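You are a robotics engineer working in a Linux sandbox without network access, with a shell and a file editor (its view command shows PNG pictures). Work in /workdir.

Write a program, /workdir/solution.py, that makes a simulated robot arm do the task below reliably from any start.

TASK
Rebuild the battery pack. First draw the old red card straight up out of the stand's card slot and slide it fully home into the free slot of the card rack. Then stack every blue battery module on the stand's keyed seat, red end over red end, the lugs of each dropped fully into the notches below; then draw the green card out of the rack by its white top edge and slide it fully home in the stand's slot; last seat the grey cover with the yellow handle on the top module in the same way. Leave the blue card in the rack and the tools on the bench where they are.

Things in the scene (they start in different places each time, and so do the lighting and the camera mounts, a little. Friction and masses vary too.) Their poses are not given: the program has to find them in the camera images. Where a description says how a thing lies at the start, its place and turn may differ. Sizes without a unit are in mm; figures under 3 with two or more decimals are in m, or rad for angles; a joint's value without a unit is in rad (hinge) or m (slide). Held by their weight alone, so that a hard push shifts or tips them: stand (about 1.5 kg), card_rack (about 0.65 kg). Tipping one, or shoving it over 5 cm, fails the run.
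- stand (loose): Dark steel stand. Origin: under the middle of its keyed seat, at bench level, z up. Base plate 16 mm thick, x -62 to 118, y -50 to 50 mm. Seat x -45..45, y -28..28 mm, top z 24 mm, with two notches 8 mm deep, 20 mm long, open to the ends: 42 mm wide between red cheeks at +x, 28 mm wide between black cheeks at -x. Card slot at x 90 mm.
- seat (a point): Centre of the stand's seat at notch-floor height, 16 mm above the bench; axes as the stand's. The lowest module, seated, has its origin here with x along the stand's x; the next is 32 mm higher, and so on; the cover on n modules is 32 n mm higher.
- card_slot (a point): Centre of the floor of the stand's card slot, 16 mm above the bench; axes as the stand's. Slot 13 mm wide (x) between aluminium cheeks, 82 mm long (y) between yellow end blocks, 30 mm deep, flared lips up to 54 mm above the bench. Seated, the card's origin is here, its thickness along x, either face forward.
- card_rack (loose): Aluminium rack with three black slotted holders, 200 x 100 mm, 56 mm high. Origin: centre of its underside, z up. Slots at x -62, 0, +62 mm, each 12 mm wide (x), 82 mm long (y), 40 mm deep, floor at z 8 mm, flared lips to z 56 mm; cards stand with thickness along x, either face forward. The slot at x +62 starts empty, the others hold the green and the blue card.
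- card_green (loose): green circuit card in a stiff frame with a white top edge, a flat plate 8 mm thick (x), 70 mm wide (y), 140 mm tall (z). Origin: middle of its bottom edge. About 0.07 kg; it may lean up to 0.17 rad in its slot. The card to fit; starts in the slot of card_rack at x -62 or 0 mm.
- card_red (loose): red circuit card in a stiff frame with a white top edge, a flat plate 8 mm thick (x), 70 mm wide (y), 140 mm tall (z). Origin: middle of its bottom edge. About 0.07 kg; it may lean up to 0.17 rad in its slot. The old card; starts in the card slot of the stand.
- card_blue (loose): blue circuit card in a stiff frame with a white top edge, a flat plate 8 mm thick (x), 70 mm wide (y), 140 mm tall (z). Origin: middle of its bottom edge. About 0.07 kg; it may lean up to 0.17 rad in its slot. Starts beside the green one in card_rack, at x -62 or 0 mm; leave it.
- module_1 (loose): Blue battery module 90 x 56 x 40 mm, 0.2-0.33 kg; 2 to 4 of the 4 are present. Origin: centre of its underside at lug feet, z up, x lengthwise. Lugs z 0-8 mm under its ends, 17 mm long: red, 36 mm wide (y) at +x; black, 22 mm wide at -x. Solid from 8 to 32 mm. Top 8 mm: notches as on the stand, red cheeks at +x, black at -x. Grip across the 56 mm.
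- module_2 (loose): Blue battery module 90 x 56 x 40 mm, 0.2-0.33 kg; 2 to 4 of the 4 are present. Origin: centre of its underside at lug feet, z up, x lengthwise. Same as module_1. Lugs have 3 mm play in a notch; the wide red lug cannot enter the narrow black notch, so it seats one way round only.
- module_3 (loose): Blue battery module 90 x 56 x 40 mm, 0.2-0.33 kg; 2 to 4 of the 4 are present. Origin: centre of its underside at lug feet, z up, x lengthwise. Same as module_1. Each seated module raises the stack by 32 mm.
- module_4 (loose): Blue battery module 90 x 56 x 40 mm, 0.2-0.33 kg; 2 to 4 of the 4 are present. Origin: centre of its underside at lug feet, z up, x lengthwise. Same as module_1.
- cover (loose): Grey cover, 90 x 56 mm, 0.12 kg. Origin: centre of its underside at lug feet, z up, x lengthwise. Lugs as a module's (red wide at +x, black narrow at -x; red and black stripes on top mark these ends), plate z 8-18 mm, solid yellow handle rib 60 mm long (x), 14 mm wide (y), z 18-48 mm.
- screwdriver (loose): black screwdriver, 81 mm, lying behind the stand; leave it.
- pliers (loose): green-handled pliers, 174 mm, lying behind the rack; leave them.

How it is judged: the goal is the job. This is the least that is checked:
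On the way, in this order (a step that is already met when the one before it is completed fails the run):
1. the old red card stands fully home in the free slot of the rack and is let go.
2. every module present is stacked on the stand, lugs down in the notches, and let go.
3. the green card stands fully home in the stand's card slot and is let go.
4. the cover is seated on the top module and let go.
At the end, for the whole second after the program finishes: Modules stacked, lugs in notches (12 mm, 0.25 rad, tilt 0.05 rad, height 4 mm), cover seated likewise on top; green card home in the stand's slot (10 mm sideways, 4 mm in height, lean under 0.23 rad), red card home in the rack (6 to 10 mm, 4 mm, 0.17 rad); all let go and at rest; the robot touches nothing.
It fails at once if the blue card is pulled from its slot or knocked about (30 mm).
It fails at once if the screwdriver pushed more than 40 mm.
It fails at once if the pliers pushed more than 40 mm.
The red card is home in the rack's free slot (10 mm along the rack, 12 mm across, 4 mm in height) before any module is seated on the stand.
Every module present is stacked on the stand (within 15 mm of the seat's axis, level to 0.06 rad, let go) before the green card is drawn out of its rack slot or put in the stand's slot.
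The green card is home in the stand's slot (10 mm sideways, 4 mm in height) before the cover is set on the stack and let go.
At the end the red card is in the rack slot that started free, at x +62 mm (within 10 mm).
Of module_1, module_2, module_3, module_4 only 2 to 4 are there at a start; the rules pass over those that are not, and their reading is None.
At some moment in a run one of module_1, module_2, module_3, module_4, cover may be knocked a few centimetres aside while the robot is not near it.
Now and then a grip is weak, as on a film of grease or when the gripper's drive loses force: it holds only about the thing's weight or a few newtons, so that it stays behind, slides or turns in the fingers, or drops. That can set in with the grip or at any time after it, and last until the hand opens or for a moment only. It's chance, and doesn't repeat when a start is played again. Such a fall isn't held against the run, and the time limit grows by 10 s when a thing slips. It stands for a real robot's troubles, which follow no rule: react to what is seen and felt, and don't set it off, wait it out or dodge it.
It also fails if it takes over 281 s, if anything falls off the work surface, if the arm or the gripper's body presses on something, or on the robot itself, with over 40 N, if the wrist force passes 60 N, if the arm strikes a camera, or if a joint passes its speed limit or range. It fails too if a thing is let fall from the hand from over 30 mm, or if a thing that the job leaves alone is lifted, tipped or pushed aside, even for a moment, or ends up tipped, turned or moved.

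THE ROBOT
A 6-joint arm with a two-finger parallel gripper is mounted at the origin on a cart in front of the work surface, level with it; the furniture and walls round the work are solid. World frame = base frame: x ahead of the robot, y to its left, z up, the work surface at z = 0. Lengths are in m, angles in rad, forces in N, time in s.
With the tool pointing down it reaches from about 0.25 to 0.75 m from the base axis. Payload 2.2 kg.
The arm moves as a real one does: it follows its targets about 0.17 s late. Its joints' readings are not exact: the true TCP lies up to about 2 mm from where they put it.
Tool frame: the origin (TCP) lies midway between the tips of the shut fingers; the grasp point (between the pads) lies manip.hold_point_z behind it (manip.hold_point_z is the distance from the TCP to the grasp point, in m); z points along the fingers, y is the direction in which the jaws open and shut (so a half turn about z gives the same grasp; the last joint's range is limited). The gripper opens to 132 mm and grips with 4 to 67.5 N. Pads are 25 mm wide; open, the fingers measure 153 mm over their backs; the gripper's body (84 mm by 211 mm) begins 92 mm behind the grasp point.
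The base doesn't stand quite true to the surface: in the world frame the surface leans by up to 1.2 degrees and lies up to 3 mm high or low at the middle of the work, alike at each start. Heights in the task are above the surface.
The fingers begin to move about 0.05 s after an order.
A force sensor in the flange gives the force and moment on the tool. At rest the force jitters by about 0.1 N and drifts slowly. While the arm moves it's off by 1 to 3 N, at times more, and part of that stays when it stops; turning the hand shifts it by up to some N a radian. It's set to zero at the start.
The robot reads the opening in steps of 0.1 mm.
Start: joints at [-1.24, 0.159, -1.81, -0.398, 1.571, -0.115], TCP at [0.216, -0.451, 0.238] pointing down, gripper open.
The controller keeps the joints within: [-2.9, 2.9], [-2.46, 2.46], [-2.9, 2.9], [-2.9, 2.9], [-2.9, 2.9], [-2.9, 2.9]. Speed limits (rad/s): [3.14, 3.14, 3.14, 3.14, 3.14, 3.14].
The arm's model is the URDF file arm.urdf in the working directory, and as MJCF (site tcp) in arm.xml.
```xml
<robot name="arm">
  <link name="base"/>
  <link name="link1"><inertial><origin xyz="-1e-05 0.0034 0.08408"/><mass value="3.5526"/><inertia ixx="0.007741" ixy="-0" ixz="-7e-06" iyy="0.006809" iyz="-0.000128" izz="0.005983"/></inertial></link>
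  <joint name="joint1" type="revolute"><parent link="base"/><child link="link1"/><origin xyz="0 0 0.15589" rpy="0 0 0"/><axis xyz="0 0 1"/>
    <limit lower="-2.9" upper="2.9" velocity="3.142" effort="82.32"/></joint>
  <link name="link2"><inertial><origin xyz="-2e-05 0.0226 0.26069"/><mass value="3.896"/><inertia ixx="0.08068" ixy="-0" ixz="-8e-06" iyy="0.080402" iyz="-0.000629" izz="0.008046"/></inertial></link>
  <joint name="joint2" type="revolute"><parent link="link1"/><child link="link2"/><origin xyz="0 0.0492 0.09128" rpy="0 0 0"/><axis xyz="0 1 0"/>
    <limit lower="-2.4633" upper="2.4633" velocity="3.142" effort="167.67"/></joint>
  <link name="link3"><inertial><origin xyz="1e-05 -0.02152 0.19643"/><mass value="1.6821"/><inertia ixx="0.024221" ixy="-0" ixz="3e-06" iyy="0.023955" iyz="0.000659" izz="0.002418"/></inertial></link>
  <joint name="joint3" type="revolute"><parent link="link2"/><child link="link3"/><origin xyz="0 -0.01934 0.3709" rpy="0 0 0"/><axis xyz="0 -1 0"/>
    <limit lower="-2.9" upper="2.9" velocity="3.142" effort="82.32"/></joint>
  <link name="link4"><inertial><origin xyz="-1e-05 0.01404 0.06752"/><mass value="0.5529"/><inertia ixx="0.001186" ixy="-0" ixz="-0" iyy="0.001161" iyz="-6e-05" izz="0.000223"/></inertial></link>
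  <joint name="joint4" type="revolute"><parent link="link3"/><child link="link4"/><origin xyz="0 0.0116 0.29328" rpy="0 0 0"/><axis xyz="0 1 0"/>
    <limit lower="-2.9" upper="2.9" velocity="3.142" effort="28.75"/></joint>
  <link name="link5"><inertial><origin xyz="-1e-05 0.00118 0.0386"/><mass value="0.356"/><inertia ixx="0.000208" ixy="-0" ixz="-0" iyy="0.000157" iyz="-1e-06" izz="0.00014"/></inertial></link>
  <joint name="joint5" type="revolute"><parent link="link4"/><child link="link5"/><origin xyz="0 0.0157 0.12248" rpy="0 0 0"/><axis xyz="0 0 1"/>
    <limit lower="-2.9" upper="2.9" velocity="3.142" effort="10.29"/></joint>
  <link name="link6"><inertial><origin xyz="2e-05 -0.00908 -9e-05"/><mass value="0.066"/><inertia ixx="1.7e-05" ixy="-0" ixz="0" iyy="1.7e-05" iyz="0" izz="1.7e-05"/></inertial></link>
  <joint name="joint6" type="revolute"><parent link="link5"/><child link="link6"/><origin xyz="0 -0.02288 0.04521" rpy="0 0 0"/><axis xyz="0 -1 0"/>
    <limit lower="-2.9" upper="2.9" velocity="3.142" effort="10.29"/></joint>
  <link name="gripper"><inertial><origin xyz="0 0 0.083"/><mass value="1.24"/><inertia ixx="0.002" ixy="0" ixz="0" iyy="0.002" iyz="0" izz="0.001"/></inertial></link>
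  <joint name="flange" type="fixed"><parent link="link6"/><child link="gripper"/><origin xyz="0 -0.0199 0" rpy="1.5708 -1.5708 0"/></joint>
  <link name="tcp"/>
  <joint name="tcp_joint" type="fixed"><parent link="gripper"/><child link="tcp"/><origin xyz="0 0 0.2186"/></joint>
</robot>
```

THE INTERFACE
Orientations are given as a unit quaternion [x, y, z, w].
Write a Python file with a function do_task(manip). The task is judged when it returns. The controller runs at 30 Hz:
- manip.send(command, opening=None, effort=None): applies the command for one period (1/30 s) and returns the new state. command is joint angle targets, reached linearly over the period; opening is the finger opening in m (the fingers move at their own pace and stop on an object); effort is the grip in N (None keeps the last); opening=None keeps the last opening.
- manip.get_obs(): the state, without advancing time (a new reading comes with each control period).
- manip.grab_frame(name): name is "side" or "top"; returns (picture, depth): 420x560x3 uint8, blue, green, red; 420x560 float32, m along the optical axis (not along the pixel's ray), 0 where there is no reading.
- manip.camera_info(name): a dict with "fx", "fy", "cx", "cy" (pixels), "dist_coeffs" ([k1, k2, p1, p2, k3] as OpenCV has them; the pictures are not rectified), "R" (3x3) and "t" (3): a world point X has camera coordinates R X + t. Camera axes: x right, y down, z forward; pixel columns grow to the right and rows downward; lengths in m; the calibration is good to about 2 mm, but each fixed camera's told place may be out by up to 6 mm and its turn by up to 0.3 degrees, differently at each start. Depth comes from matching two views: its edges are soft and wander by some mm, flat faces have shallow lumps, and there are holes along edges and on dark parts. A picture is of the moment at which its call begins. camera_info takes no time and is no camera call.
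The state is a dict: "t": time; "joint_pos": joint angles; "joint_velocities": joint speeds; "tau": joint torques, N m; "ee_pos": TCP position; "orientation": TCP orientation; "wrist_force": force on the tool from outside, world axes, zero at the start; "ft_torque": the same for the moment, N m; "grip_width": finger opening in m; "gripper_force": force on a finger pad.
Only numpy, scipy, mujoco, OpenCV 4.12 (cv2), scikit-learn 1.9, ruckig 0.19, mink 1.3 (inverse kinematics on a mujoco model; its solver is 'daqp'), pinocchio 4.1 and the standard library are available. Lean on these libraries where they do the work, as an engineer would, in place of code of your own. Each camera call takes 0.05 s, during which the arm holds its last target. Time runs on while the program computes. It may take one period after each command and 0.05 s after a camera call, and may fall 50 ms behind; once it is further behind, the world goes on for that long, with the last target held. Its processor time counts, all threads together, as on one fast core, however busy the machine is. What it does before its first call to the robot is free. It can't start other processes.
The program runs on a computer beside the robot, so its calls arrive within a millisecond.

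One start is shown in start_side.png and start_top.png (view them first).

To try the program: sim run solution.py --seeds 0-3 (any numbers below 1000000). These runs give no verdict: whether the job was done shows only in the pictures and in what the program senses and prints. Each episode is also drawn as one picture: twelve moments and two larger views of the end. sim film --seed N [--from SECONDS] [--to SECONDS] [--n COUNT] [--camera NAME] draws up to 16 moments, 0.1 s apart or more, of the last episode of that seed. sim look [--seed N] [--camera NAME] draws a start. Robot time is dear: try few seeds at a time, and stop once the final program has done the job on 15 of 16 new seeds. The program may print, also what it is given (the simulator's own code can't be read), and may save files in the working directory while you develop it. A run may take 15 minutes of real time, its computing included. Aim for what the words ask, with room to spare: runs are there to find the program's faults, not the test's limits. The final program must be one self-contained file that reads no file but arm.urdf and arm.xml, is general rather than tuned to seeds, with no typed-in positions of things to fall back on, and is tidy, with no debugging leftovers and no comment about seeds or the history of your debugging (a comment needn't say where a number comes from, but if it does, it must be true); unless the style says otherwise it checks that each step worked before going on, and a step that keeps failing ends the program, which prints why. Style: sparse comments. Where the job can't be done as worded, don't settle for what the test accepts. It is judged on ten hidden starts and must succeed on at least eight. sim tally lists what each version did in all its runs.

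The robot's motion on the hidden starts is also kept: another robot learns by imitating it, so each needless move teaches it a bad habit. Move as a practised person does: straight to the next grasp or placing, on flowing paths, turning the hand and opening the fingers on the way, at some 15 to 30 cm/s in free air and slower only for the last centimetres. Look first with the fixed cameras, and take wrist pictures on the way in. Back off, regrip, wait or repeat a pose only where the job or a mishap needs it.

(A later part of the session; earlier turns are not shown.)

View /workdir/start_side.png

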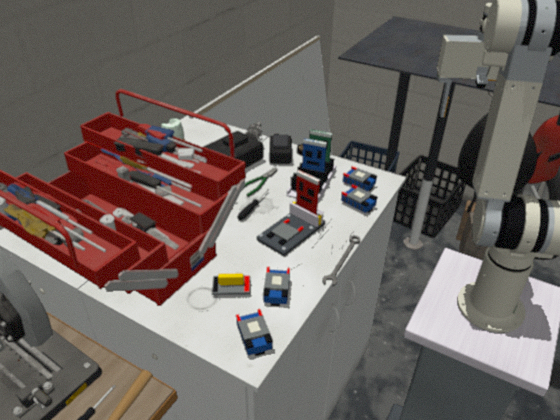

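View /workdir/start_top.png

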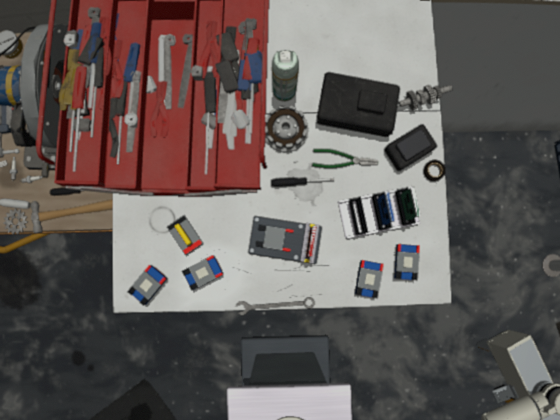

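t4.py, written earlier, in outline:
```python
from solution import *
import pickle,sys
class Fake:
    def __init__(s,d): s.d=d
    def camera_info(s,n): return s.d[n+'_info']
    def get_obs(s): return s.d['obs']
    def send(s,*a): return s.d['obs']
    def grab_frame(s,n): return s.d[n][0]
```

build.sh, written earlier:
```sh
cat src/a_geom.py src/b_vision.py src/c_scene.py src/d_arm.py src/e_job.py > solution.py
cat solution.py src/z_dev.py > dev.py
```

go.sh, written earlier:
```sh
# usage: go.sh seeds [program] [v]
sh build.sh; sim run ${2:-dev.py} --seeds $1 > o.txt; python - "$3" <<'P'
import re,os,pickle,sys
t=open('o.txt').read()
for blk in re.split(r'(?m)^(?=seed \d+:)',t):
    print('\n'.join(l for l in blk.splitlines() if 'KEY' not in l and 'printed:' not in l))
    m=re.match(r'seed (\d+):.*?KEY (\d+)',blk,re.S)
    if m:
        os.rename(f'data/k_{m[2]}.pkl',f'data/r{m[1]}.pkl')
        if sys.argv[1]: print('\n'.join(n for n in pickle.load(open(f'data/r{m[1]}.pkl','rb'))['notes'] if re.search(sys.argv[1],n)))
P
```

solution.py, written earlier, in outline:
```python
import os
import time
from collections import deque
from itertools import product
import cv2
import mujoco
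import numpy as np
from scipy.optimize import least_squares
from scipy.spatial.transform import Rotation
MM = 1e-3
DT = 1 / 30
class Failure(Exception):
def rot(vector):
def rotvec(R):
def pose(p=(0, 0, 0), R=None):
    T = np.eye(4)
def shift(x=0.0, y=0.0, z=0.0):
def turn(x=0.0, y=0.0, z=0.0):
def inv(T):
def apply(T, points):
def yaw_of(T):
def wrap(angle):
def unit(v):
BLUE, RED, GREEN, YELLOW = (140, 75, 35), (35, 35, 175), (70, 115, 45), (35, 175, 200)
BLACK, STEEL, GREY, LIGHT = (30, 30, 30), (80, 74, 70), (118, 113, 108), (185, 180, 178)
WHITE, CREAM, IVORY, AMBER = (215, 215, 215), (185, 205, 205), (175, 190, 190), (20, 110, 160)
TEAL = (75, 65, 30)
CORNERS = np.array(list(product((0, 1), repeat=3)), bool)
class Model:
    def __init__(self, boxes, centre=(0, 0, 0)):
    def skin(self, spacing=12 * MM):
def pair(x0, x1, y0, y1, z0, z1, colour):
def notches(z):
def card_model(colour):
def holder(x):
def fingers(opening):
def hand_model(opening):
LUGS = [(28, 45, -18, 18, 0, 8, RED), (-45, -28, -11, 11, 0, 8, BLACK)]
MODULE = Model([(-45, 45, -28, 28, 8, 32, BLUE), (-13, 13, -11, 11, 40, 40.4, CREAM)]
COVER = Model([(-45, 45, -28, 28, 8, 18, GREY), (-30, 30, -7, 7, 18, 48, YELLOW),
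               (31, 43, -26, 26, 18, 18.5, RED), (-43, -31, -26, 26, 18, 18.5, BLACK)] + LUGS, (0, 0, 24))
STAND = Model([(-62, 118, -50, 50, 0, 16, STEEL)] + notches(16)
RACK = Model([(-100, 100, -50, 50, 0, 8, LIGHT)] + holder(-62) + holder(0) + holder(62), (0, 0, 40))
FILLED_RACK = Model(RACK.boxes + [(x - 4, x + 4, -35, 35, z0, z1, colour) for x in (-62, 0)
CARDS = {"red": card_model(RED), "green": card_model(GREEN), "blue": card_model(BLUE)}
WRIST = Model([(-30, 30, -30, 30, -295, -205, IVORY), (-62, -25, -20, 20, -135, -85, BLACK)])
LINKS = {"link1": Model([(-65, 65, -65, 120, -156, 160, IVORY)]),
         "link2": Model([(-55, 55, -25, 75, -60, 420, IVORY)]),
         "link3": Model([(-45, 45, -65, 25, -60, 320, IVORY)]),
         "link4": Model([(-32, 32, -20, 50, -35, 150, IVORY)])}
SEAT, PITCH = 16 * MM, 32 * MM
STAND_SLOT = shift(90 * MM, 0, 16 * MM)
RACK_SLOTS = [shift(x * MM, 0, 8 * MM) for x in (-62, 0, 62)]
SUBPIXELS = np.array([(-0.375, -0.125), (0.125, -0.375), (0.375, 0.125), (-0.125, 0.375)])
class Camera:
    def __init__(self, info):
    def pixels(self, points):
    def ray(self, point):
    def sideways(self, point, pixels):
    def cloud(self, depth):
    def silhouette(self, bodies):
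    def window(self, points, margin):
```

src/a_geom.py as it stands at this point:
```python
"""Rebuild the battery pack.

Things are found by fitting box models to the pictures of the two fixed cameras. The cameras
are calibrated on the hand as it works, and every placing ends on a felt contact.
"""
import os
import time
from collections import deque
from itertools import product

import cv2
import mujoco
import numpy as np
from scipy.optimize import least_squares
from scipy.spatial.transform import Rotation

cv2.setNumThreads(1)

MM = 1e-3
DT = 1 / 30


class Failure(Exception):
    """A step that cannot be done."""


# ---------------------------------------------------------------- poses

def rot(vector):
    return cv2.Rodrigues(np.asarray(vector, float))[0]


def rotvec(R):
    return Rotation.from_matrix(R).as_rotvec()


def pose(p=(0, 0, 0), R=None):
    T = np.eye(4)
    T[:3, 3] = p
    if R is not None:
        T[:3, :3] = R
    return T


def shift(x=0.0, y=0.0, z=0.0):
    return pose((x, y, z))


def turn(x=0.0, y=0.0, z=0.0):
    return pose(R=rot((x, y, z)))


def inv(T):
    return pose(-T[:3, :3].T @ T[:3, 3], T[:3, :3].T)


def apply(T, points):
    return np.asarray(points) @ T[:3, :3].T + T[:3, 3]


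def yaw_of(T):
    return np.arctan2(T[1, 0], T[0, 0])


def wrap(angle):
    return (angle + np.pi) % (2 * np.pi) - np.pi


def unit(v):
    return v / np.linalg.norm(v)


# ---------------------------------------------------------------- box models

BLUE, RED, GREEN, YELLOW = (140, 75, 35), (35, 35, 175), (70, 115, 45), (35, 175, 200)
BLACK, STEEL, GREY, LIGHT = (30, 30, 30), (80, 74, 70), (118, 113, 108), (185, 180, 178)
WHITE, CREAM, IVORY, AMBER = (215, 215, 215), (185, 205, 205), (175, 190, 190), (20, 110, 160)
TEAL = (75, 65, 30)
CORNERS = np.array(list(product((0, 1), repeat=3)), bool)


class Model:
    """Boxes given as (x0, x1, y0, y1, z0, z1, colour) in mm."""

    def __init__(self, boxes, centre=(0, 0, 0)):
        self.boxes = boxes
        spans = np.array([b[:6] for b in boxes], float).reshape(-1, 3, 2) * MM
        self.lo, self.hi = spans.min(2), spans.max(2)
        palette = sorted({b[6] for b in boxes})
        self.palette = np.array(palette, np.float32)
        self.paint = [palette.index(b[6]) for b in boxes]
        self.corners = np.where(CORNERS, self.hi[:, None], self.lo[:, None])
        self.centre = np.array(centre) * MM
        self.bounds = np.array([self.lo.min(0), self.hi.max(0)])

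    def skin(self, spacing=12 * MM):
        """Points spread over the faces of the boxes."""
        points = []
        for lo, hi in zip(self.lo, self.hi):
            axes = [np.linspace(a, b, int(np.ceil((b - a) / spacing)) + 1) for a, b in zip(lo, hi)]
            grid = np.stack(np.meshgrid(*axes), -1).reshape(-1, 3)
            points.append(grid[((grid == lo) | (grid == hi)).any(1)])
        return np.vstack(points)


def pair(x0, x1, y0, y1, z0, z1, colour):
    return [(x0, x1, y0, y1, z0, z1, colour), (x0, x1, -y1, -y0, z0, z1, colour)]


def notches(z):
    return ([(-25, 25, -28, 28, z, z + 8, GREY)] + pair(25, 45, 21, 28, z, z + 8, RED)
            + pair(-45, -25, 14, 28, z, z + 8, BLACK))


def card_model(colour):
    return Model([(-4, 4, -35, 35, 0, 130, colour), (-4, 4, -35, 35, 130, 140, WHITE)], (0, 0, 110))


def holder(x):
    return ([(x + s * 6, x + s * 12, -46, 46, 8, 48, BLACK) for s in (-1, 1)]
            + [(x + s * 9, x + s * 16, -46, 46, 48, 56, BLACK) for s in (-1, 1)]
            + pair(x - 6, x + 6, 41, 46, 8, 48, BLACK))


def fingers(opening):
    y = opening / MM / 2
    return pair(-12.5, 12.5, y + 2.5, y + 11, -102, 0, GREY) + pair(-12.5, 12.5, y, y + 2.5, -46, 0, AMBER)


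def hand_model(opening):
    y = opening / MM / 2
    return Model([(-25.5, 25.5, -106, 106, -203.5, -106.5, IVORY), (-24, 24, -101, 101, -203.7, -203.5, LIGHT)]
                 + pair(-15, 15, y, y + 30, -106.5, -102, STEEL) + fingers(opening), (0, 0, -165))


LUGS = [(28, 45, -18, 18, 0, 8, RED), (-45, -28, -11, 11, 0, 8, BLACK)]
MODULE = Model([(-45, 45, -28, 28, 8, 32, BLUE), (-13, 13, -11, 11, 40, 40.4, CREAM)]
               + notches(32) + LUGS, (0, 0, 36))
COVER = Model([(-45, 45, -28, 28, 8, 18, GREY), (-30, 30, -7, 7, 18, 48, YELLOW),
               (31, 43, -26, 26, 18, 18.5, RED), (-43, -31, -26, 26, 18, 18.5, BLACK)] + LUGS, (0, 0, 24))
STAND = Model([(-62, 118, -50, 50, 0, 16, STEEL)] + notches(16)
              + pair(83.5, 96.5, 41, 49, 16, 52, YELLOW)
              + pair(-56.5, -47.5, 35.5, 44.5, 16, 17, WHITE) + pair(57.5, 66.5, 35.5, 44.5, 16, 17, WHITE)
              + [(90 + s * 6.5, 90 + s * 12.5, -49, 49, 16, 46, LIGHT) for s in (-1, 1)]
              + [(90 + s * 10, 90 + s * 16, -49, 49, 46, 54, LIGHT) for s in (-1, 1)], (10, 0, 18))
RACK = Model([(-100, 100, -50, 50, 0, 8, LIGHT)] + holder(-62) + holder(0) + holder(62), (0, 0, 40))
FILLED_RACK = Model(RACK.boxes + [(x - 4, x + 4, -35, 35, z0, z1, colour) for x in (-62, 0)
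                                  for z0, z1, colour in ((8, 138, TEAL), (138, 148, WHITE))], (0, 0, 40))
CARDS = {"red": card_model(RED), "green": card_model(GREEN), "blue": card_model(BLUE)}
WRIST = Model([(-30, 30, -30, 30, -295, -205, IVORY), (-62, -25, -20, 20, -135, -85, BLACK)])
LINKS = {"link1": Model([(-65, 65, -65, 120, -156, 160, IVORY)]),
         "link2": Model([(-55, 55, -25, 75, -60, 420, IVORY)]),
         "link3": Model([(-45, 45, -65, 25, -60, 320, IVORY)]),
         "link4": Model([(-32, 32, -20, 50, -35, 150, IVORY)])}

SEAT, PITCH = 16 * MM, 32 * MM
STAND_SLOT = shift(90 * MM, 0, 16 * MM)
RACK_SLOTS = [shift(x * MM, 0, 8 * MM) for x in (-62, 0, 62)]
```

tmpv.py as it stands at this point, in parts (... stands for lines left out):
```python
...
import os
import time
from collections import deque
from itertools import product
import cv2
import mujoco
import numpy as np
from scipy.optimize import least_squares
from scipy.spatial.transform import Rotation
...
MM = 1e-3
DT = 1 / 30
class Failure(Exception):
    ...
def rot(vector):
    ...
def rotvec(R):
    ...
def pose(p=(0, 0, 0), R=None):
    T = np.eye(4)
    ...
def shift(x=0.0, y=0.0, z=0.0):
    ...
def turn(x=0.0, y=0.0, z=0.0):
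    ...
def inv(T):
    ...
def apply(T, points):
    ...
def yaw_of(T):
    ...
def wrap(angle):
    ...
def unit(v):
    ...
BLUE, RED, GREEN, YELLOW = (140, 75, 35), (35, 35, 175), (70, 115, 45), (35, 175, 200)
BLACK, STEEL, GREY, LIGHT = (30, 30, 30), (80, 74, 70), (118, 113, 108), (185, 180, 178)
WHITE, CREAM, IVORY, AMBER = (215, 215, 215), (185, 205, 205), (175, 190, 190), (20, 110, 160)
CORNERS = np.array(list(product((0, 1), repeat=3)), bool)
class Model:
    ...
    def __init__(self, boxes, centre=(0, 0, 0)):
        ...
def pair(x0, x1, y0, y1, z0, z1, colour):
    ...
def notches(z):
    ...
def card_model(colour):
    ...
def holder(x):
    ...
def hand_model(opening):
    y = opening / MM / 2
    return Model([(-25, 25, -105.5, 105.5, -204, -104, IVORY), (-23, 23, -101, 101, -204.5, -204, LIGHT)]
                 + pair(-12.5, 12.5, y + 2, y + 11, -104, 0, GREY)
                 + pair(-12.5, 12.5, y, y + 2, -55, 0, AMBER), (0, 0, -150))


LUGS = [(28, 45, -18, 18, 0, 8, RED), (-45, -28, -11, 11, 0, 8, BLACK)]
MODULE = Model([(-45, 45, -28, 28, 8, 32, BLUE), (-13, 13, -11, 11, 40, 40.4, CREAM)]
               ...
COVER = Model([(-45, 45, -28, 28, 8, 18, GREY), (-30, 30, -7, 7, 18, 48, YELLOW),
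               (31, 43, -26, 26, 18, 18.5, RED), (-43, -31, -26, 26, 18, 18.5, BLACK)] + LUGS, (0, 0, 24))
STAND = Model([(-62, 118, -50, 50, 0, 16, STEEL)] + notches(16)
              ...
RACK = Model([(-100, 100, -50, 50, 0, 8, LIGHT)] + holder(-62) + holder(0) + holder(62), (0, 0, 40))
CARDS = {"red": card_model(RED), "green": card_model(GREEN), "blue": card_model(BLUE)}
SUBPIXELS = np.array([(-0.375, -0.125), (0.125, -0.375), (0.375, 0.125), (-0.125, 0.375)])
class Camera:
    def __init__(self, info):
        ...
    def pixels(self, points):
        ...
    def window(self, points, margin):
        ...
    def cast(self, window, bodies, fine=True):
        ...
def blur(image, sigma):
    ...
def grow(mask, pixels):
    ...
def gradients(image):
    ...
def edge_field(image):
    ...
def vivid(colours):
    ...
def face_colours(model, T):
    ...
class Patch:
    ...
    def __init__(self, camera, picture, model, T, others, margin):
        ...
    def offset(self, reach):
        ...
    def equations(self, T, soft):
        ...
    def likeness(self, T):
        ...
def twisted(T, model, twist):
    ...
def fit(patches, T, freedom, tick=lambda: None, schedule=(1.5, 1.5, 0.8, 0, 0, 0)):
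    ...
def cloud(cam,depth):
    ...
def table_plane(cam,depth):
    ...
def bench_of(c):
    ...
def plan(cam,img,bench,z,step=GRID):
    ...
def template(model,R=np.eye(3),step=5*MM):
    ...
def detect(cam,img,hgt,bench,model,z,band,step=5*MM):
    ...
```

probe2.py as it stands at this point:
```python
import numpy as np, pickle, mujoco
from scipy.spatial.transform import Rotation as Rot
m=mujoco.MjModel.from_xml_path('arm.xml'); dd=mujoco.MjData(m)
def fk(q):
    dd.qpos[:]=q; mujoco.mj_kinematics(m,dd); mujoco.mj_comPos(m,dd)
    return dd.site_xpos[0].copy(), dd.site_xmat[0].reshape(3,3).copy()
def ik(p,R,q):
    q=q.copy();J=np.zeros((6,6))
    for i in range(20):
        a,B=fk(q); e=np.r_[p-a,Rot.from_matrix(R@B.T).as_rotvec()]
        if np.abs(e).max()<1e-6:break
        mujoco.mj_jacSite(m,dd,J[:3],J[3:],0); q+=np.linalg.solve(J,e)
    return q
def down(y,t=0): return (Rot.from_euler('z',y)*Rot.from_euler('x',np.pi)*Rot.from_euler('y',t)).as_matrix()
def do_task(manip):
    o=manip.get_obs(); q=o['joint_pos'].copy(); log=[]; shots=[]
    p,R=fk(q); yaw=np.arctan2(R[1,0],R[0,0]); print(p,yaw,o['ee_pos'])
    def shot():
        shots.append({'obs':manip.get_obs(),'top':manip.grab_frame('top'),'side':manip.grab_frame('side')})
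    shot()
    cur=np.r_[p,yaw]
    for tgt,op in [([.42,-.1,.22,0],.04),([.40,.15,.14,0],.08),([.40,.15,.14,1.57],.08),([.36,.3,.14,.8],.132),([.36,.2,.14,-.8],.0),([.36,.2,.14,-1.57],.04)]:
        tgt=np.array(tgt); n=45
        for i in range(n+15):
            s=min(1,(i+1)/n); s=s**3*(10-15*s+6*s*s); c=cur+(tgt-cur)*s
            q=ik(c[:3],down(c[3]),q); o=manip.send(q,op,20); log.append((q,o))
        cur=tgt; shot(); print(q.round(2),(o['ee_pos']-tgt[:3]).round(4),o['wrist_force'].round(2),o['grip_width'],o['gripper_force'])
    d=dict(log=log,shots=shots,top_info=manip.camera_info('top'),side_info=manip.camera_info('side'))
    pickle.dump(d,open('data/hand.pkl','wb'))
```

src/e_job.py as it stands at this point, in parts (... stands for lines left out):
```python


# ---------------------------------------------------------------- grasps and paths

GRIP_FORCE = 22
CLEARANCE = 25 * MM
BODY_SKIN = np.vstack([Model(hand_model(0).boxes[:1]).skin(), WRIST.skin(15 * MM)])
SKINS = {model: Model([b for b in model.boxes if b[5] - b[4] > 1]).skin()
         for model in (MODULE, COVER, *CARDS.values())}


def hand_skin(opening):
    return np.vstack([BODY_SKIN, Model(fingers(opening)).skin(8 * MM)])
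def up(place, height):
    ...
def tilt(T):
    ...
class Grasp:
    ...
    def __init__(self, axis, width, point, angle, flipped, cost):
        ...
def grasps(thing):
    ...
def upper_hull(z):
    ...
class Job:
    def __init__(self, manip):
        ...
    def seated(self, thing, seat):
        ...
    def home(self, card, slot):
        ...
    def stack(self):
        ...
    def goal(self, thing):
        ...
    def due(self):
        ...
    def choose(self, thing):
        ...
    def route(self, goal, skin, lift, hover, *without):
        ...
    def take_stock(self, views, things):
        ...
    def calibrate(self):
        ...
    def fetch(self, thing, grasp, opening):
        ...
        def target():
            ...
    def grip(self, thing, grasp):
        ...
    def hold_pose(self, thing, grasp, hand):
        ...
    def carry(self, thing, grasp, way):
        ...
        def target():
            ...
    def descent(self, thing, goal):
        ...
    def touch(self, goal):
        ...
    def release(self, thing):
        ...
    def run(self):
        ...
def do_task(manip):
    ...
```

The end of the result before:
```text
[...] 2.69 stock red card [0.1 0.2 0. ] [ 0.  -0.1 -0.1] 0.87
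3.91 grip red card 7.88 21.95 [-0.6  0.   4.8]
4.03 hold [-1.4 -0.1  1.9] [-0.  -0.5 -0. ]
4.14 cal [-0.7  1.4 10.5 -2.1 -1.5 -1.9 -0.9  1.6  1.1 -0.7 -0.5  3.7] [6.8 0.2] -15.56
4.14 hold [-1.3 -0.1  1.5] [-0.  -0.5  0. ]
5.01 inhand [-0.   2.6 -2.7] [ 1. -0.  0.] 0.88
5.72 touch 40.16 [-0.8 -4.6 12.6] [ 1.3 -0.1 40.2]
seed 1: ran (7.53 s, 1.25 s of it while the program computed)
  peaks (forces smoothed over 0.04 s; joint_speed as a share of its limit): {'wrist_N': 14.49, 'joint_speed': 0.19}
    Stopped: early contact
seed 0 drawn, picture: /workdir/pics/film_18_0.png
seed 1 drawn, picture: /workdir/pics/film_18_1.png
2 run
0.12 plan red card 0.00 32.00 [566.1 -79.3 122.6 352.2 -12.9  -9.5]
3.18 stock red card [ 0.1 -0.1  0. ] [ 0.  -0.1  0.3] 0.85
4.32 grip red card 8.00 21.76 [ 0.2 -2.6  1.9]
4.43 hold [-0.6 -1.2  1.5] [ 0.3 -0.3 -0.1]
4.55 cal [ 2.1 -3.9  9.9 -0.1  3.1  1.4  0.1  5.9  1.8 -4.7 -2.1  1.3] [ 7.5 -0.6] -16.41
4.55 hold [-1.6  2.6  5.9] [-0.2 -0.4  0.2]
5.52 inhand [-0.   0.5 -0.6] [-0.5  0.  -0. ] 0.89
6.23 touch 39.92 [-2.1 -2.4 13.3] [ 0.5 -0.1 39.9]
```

```bash
cd /workdir; python - <<'E'
s=open('src/a_geom.py').read()
s=s.replace("-203.5, -106.5, IVORY), (-24, 24, -101, 101, -203.7, -203.5, LIGHT)]","-218.4, -121, IVORY), (-24, 24, -101, 101, -218.6, -218.4, LIGHT)]").replace("y + 30, -106.5, -102, STEEL","y + 30, -121, -104, STEEL").replace("(0, 0, -165))","(0, 0, -180))").replace("y + 11, -102, 0","y + 11, -104, 0").replace("-46, 0, AMBER","-60, 0, AMBER").replace("-295, -205","-305, -218").replace("-135, -85","-150, -95")
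open('src/a_geom.py','w').write(s)
E
sh build.sh; cat > t5.py <<'E'
from solution import *
import pickle
from t4 import Fake
np.set_printoptions(precision=1,suppress=True,linewidth=170)
d=pickle.load(open('data/hand.pkl','rb'))
def views(arm,s):
    arm.manip.d={'obs':s['obs'],'top':[s['top']],'side':[s['side']]}
    arm.obs=s['obs'];arm.halt();arm.guarded=False;return arm.look('top','side')
arm=Arm(Fake({**d,'obs':d['shots'][0]['obs']}));sc=Scene(views(arm,d['shots'][0]),lambda:0);V=[]
for s in d['shots'][1:]:
    v=views(arm,s);sc.calibrate(v);x=sc.calibration.x;V+=[(w,s['obs']['grip_width']) for w in v]
    print(x[:12]*1e3,np.degrees(x[12:14])*10,x[12:]@(.45,0,1)*1e3)
P=dict(w=25.5,l=106,top=-218.4,bot=-121,w2=24,l2=101,ft=11,ft2=14,fw=12.5,fw2=12.5,pad=-60,tip=0,pt=2.5,cw=15,cl=30,cb=-104,c0=0,pw=12.5)
def hm(P,op):
    y=op*500
    return Model([(-P['w'],P['w'],-P['l'],P['l'],P['top'],P['bot'],IVORY),(-P['w2'],P['w2'],-P['l2'],P['l2'],P['top']-.2,P['top'],LIGHT)]
      +pair(-P['cw'],P['cw'],y+P['c0'],y+P['cl'],P['bot'],P['cb'],STEEL)
      +pair(-P['fw2'],P['fw2'],y+P['pt'],y+P['ft2'],P['cb'],-30,GREY)
      +pair(-P['fw'],P['fw'],y+P['pt'],y+P['ft'],-30,P['tip'],GREY)+pair(-P['pw'],P['pw'],y,y+P['pt'],P['pad'],P['tip'],AMBER),(0,0,-180))
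def cost(p,model,T,show=False):
    label,_=p.camera.cast(p.window,[(model,T)]);cover=(label>0).mean(0,dtype=np.float32)
    if not hasattr(p,'used'):
        p.used=grow(cover>0,3)&p.clear;o=(~grow(cover>0,2)).astype(np.float32);p.ground=blur(p.image*o[...,None],1.8)/(blur(o,1.8)[...,None]+1e-6)
    faces=np.flatnonzero(np.bincount(label.ravel())[1:])+1
    sh=blur(np.dstack([(label==f).mean(0,dtype=np.float32) for f in faces]),.7);rest=blur(p.ground*(1-cover)[...,None],.7)
    A=sh[p.used];c=np.linalg.solve(A.T@A+.05*np.eye(len(faces)),A.T@(p.image-rest)[p.used]);dr=rest+sh@c
    if show: return np.hstack([p.image,dr*p.clear[...,None],np.clip(128+2*(p.image-dr)*p.used[...,None],0,255)])
    return np.log1p(((p.image-dr)[p.used]**2).sum(1)/600).sum()
for it in range(4):
    Q=[]
    for v,op in V:
        p=Patch(v.camera,v.picture,hm(P,op),v.hand,v.links+sc.bodies(),3);T,_=fit([p],v.hand,np.c_[v.camera.T[:3,:2].T@v.hand[:3,:3]*.004,np.zeros((2,3))]);Q.append((p,op,T))
    print(np.array([(T-v.hand)[:3,3]@v.camera.T[:3,:2]*1e3 for (v,_),(p,op,T) in zip(V,Q)]).T)
    if it==3:break
    for key in P:
        xs=P[key]+np.linspace(-2,2,9)*(3 if key in('pad','cl','cb','c0','cw') else 1)
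        cs=[sum(cost(p,hm({**P,key:x},op),T) for p,op,T in Q) for x in xs];P[key]=float(xs[np.argmin(cs)])
    print(P)
ims=[cv2.resize(cost(p,hm(P,op),T,True).clip(0,255).astype(np.uint8),None,fx=2.2,fy=2.2,interpolation=cv2.INTER_CUBIC) for p,op,T in Q]
W=np.zeros((1000,2000,3),np.uint8);y=[0,0]
for i,im in enumerate(ims[2:8]):
    c=i%2;im=im[:1000-y[c],:1000];W[y[c]:y[c]+im.shape[0],c*1000:c*1000+im.shape[1]]=im;y[c]+=im.shape[0]
cv2.imwrite('a.png',W)
E
OMP_NUM_THREADS=1 python t5.py;OMP_NUM_THREADS=1 python t4.py | grep -v '^    \['
```

```text
[-0.   0.3  3.  -1.9  1.3 -0.7 -1.  -5.4 -1.2  3.7  0.4  2.6] [ 7.6 -2.9] -2.3783769991887524
[ 0.3  1.1  2.2 -1.9  0.2 -2.3 -0.9 -4.4 -2.1  3.8  0.4  1.5] [ 7.5 -2.8] -2.357066384727468
[ 0.4  1.   1.9 -2.1 -0.1 -2.6 -0.7 -4.8 -2.2  3.5  0.2  1.6] [ 7.4 -2.5] -2.0205345465417643
[ 0.5  1.4  1.7 -1.9 -0.3 -3.3 -0.1 -4.3 -2.6  3.8 -0.2  1.2] [ 7.5 -2.6] -2.019273314796765
[ 0.7  1.8  1.8 -1.7 -0.4 -3.4 -0.4 -4.2 -2.3  3.9  0.   1.2] [ 7.6 -2.6] -1.987590711747608
[ 0.6  1.6  1.8 -1.8 -0.3 -3.3 -0.3 -4.2 -2.4  3.9 -0.1  1.2] [ 7.6 -2.6] -2.0235349528300124
[[-0.5 -0.2  0.1  0.5  0.4  0.1  0.1 -0.4 -0.5  0.3  0.  -0.5]
 [ 1.9  0.4 -0.2 -0.1 -0.1  0.4 -0.6 -0.4 -0.5 -0.1  0.3  0. ]]
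{'w': 25.5, 'l': 105.5, 'top': -217.9, 'bot': -121.5, 'w2': 24.0, 'l2': 100.0, 'ft': 10.0, 'ft2': 12.0, 'fw': 12.0, 'fw2': 11.0, 'pad': -63.0, 'tip': 0.0, 'pt': 2.5, 'cw': 18.0, 'cl': 36.0, 'cb': -104.0, 'c0': 4.5, 'pw': 11.5}
[[-0.4 -0.1  0.2  0.2  0.3  0.1  0.  -0.3 -0.4  0.3 -0.   0. ]
 [ 1.9  0.5 -0.2  0.  -0.8  0.2 -0.6 -0.4 -0.2  0.2 -0.2  0.1]]
{'w': 25.5, 'l': 105.5, 'top': -217.9, 'bot': -121.5, 'w2': 24.0, 'l2': 99.5, 'ft': 10.0, 'ft2': 11.5, 'fw': 12.0, 'fw2': 11.5, 'pad': -58.5, 'tip': 0.0, 'pt': 2.5, 'cw': 18.0, 'cl': 36.0, 'cb': -104.0, 'c0': 4.5, 'pw': 11.5}
[[-0.5 -0.1  0.2  0.2  0.3  0.1  0.  -0.3 -0.4  0.3 -0.   0.1]
 [ 1.9  0.4 -0.2  0.1 -1.1  0.3 -0.6 -0.3 -0.3  0.2 -0.3  0.1]]
{'w': 25.5, 'l': 105.5, 'top': -217.9, 'bot': -121.5, 'w2': 23.5, 'l2': 99.0, 'ft': 10.0, 'ft2': 11.5, 'fw': 11.5, 'fw2': 11.5, 'pad': -58.5, 'tip': 0.0, 'pt': 2.5, 'cw': 18.0, 'cl': 36.0, 'cb': -104.0, 'c0': 4.5, 'pw': 11.5}
[[-0.4 -0.2  0.1  0.1  0.4  0.1  0.  -0.3 -0.4  0.3 -0.   0.1]
 [ 1.7  0.5 -0.2  0.2 -1.4  0.2 -0.6 -0.3 -0.3  0.2 -0.3  0.1]]
0 1.71 4 [ 0.1  1.   2.7 -2.   0.6 -1.8 -0.5 -5.  -1.3  3.7  0.2  1.7] plane 0.70 -0.24 -2.1
    red card [0.4 0.6 0. ] [ 0.  -0.6  0.5] 0.87    green card [2.  1.9 8. ] [ 0.  -1.5  0.5] 0.84    blue card [-57.7   0.6   8. ] [ 0.  -2.4  0.8] 0.91
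1 0.86 3 [ 2.3 -3.6  0.8  0.2  4.7  0.1  1.4 -2.2  0.5 -0.3 -1.8  0.9] plane 0.76 -0.30 0.3
    red card [0.9 0.  0. ] [-0.  -0.2  0.2] 0.85    green card [-60.7  -1.8   8. ] [-0.  -2.5 -0.7] 0.87    blue card [ 1.1 -1.2  8. ] [-0.  -2.7  0.4] 0.84
2 1.27 3 [ 0.1  4.5  2.2  0.9  1.  -0.5  1.3 -5.3 -2.1  0.7  5.  -1.1] plane 0.95 -0.10 -2.1
    red card [-1.7  0.1  0. ] [-0.   1.3 -0.1] 0.89    green card [-0.3  1.1  8. ] [ 0.  2. -1.] 0.87    blue card [-60.9   1.2   8. ] [0.  0.9 0.3] 0.91
3 1.26 2 [-2.9  2.4  3.2  1.8 -0.1  2.1  0.4 -0.4  1.5 -4.  -0.4 -1.4] plane 0.77 -0.43 -5.2
    red card [0.3 0.2 0. ] [ 0.   0.6 -0.5] 0.83    green card [-0.9  0.   8. ] [0.  0.3 0.1] 0.86    blue card [-60.7  -0.7   8. ] [-0.  -1.3  0.5] 0.89
4 1.42 3 [ 2.3 -2.9 -0.   1.3  1.9 -3.3  0.3 -3.  -1.8  1.9  1.8  0.6] plane 0.63 -0.24 -2.2
    red card [-0.2 -0.3  0. ] [-0.  -0.6 -0.9] 0.77    green card [-60.1  -0.9   8. ] [-0.  -0.9  0.2] 0.88    blue card [ 1.2 -0.3  8. ] [-0.  -0.5  0.3] 0.85
5 1.25 2 [ 1.1  0.1 -1.1  0.4  0.9 -1.8 -0.3 -1.7  0.9  0.5  1.  -0. ] plane 0.89 -0.23 -1.5
    red card [1.1 0.5 0. ] [ 0.  -1.1 -0.1] 0.79    green card [0.1 0.1 8. ] [-0.  -1.4 -0.4] 0.85    blue card [-60.8  -0.4   8. ] [-0.  -1.4  0. ] 0.84
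6 1.36 4 [-0.7  0.6  0.7  1.1 -1.1  2.3  1.5 -0.8  2.5 -0.1 -0.2 -2.3] plane 1.03 -0.18 -2.1
    red card [ 1.  -0.5  0. ] [-0.  -0.8 -0.7] 0.78    green card [ 4.5 -0.8  8.1] [ 0.  -3.6  1.6] 0.78    blue card [-60.7  -1.3   8. ] [ 0.  -1.3  0.5] 0.86
7 1.52 4 [-1.  -0.7  0.6 -1.5  1.3  1.3  3.7 -1.6  1.   0.3 -0.8  1.5] plane 0.89 -0.32 -2.7
    red card [-1.5  0.6  0. ] [0.  1.8 0.3] 0.78    green card [-59.9  -1.1   8. ] [-0.  -2.4 -0.9] 0.86    blue card [ 0.7 -2.4  8. ] [-0.  -1.4  0.3] 0.75
8 1.43 3 [-2.1  0.6  2.3  0.6  0.5 -1.2 -2.8  0.4  1.2 -3.4 -1.6  1. ] plane 0.83 -0.16 -0.8
    red card [-1.4  0.2  0. ] [-0.   1.6 -1. ] 0.84    green card [ 0.4 -0.5  8. ] [ 0.   0.1 -0.5] 0.82    blue card [-59.7  -0.7   8. ] [-0.  -1.3 -0.5] 0.84
9 1.3 2 [ 2.   4.2  1.7 -2.4  1.1 -1.9  1.1 -5.2 -3.6  4.4  4.   1.2] plane 0.66 -0.29 -2.6
    red card [-0.6  0.   0. ] [-0.   1.  -0.3] 0.78    green card [ 1.3 -1.1  8. ] [-0.  -2.6 -0.1] 0.77    blue card [-59.6  -1.4   8. ] [-0.  -2.1  0.5] 0.87
10 1.31 3 [-1.6  0.2 -2.4  0.2  2.1 -2.1  0.7 -5.2 -0.5  0.6  2.   0.7] plane 0.85 -0.09 -2.7
    red card [-0.4  0.5  0. ] [-0.   0.9 -0.3] 0.8    green card [-58.6   0.3   8.1] [-0.  -3.8 -0.4] 0.88    blue card [0.4 0.  8. ] [-0.  -1.5  0.3] 0.87
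11 1.3 3 [-0.4 -3.7  0.4  3.   0.1  0.5  5.   1.9 -1.4 -1.7  3.   0.3] plane 0.72 -0.28 -2.7
    red card [-2.4  0.3  0. ] [0.  2.  0.2] 0.81    green card [-60.7  -0.9   8. ] [ 0.  -0.1  0.6] 0.86    blue card [3.5 0.3 8. ] [ 0.  -2.1  0.1] 0.84
```

```bash
cd /workdir; python - <<'E'
s=open('src/a_geom.py').read()
a=s.index("def fingers");b=s.index("LUGS =")
s=s[:a]+'''def fingers(opening):
    y = opening / MM / 2
    return pair(-12, 12, y + 2.5, y + 10.5, -104, 0, GREY) + pair(-12, 12, y, y + 2.5, -59, 0, AMBER)


def hand_model(opening):
    y = opening / MM / 2
    return Model([(-25.5, 25.5, -105.5, 105.5, -218, -121.5, IVORY), (-24, 24, -99.5, 99.5, -218.2, -218, LIGHT)]
                 + pair(-18, 18, y + 4, y + 36, -121.5, -104, STEEL) + fingers(opening), (0, 0, -180))


'''+s[b:]
open('src/a_geom.py','w').write(s)
s=open('src/e_job.py').read()
s=s.replace("BODY_SKIN = np.vstack([Model(hand_model(0).boxes[:1]).skin(), WRIST.skin(15 * MM)])","BODY_SKIN = np.vstack([Model([(-26, 26, -106, 106, -218, -103.5, IVORY)]).skin(), WRIST.skin(15 * MM)])")
open('src/e_job.py','w').write(s)
E
sh go.sh 0-1 dev.py .
```

```text

seed 0: ran (6.88 s, 1.0 s of it while the program computed)
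  peaks (forces smoothed over 0.04 s; joint_speed as a share of its limit): {'wrist_N': 11.94, 'joint_speed': 0.35}
    Stopped: early contact
0.12 plan red card 0.00 32.00 [ 499.6 -129.2  131.5 -387.1  -12.2   -6.3]
2.55 stock red card [-0.2  0.   0. ] [-0.   0.3  0.1] 0.87
3.77 grip red card 7.88 21.97 [-1.5 -0.5  5.6]
3.88 hold [-1.6 -0.2  2.1] [ 0.  -0.5 -0. ]
4.07 cal [-0.4  1.6  0.8 -1.4  0.3 -1.9 -0.7 -6.  -2.3  3.1  0.   2.6] [ 7.1 -1.7] -1.24
4.07 hold [-1.5 -1.5  0.8] [ 0.1 -0.5 -0. ]
4.95 inhand [ 0.   1.1 -1.9] [ 1.3 -0.  -0. ] 0.90
5.58 touch 39.66 [-1.4 -1.8 12.3] [ 0.9  0.6 39.7]
seed 1: ran (6.99 s, 0.74 s of it while the program computed)
  peaks (forces smoothed over 0.04 s; joint_speed as a share of its limit): {'wrist_N': 17.0, 'joint_speed': 0.19}
    Stopped: early contact
seed 0 drawn, picture: /workdir/pics/film_20_0.png
seed 1 drawn, picture: /workdir/pics/film_20_1.png
2 run
0.12 plan red card 0.00 32.00 [565.7 -85.  134.6 352.3 -11.2 -15.6]
2.64 stock red card [-0.1  0.1  0. ] [-0.   0.5  0.1] 0.86
3.77 grip red card 7.88 21.97 [-0.3  0.   3.8]
3.89 hold [-0.7 -0.8  1.5] [ 0.2 -0.3 -0. ]
4.04 cal [ 1.  -3.3 -1.4  0.8  5.1  0.4  0.1 -1.5 -1.4 -0.5 -1.5  0.9] [ 8.  -2.6] -0.77
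4.04 hold [ 0.6 -1.5  1.9] [ 0.2 -0.3 -0. ]
4.97 inhand [ 0.   0.2 -1.4] [-0.2  0.   0. ] 0.91
5.69 touch 39.52 [-1.8 -4.2  7.7] [ 0.4 -0.  39.5]
```

```bash
cd /workdir; python - <<'E'
from solution import *
import pickle
np.set_printoptions(precision=1,suppress=True,linewidth=170)
ims=[]
for s in (0,1):
    d=pickle.load(open(f'data/r{s}.pkl','rb'))
    for q,op,ef,o in d['log'][-22:]: print(round(o['t'],2),o['ee_pos']*1e3,o['wrist_force'],o['ft_torque']*100)
    n,o,f=d['frames'][-1];ims.append(cv2.resize(f[0][60:230,260:380],None,fx=5,fy=5,interpolation=cv2.INTER_CUBIC))
cv2.imwrite('a.png',np.hstack(ims))
E
sim film --seed 0 --from 5.3 --to 6.8 --n 4
```

View /workdir/a.png

```text
4.83 [ 535.2 -175.1  198.1] [-8.4 -1.9 -1.2] [-2.  30.7  6.6]
4.87 [ 540.  -182.5  198.4] [-8.6 -2.7 -0.7] [-5.8 31.2  6.2]
4.95 [ 551.9 -200.5  198.5] [-7.5 -4.  -1.1] [-22.4  20.6   7.5]
4.98 [ 555.6 -206.4  198.3] [-7.5 -4.3 -0.2] [-22.3  23.7   7.2]
5.02 [ 558.7 -211.3  197.8] [-8.6 -3.9 -0.8] [-14.1  28.8   7.9]
5.05 [ 561.4 -215.6  197. ] [-9.1 -3.7 -0.7] [-12.6  29.7   7.4]
5.08 [ 564.  -219.7  195.8] [-9.2 -3.6 -1. ] [-12.7  30.3   8.1]
5.12 [ 566.2 -223.2  194.1] [-9.4 -4.2 -0.1] [-19.9  23.9   8.2]
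5.15 [ 567.6 -226.1  191.7] [-10.1  -4.7  -0.4] [-19.2  25.6   7.9]
5.18 [ 568.4 -228.1  188.5] [-9.6 -5.1 -0.9] [-18.   33.    8.5]
5.22 [ 569.  -229.6  185.2] [-8.7 -4.5 -0.3] [-12.8  30.6   8.2]
5.25 [ 569.6 -231.   182.2] [-9.8 -4.9 -1.9] [-11.8  34.3   8.2]
5.28 [ 570.5 -232.4  180. ] [-9.1 -4.  -1.7] [-11.7  33.6   8.2]
5.32 [ 571.5 -233.8  178.3] [-9.2 -3.7 -2.4] [-12.6  31.2   8.4]
5.35 [ 572.5 -235.1  177.1] [-9.5 -3.3 -0.6] [-11.1  33.7   7.5]
5.38 [ 573.3 -236.2  176.2] [-9.1 -3.4 -0.2] [-11.6  29.8   7.9]
5.42 [ 573.8 -237.1  175.1] [-9.5 -3.8 -0.9] [-14.5  29.9   8.8]
5.45 [ 573.9 -237.7  173.7] [-9.5 -4.1 -0.1] [-14.   31.7   7.7]
5.48 [ 573.8 -238.1  172. ] [-9.5 -4.  -0.7] [-12.4  33.    8. ]
5.52 [ 573.5 -238.4  170.1] [-9.8 -4.5 -0.3] [-12.1  32.3   7.6]
5.55 [ 573.2 -238.6  168.1] [-9.4 -3.6  0. ] [-10.7  34.6   8.4]
5.58 [ 573.4 -239.   166.5] [-9.9 -3.6 11.4] [11.5 69.   9.4]
4.94 [ 586.9 -165.8  200.6] [ 2.8  7.2 -0.2] [ 6.4 -0.  11.4]
4.97 [ 589.  -174.7  200.8] [1.9 6.7 0.1] [ 4.7 -0.7 13. ]
5.06 [ 594.2 -196.2  200.9] [ 1.7  5.2 -0.5] [-12.1  -5.2  11.7]
5.09 [ 595.8 -203.1  200.6] [2.4 5.6 0.3] [-9.1 -5.8 12. ]
5.12 [ 597.1 -208.9  200.2] [3.  5.6 0.4] [-3.6 -3.4 11.1]
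5.16 [ 598.2 -214.   199.4] [2.1 5.5 0.3] [ 0.3 -1.9 12.2]
5.19 [ 599.3 -218.9  198.3] [2.6 5.9 0.7] [ 1.9 -2.1 11.4]
5.22 [ 600.1 -223.3  196.7] [3.  6.4 0.6] [-1.6 -5.5 12. ]
5.26 [ 600.3 -227.1  194.3] [ 2.8  6.  -0.4] [-4.7 -7.  11.7]
5.29 [ 600.1 -230.2  191.3] [ 2.   4.8 -0.4] [-4.1 -1.5 10.5]
5.33 [ 600.2 -232.8  188.3] [ 1.4  5.6 -0.7] [-0.1  4.5 11.6]
5.36 [ 600.8 -235.1  185.9] [ 2.1  5.  -1.2] [ 0.4  2.4 10.3]
5.39 [ 601.7 -237.1  184.2] [ 2.   5.4 -1.4] [ 0.4 -0.4 10.4]
5.42 [ 602.7 -238.7  182.9] [ 2.5  5.1 -0.4] [-2.2 -4.8 10.6]
5.46 [ 603.3 -239.8  181.5] [ 2.6  5.3 -0. ] [ 0.6 -4.7 10.9]
5.49 [ 603.4 -240.5  179.7] [ 2.9  5.6 -0.3] [ 0.8 -2.2 11.4]
5.53 [ 603.2 -240.8  177.8] [2.9 5.7 0.1] [ 3.  -1.9 10.8]
5.56 [ 602.9 -241.   175.8] [ 3.1  5.7 -0.1] [ 3.4 -0.8  9.2]
5.59 [ 602.7 -241.2  173.9] [ 2.2  6.1 -0.4] [ 4.1  0.3 10.5]
5.62 [ 602.5 -241.3  172. ] [ 1.8  6.  -0.1] [ 4.   0.7 11.1]
5.66 [ 602.5 -241.6  170.3] [1.7 4.3 1.4] [-57.8  13.8  13.9]
5.69 [ 602.8 -242.1  168.9] [0.5 3.8 7.8] [-67.6  20.2  14. ]
picture: /workdir/pics/part_0_0.png
```

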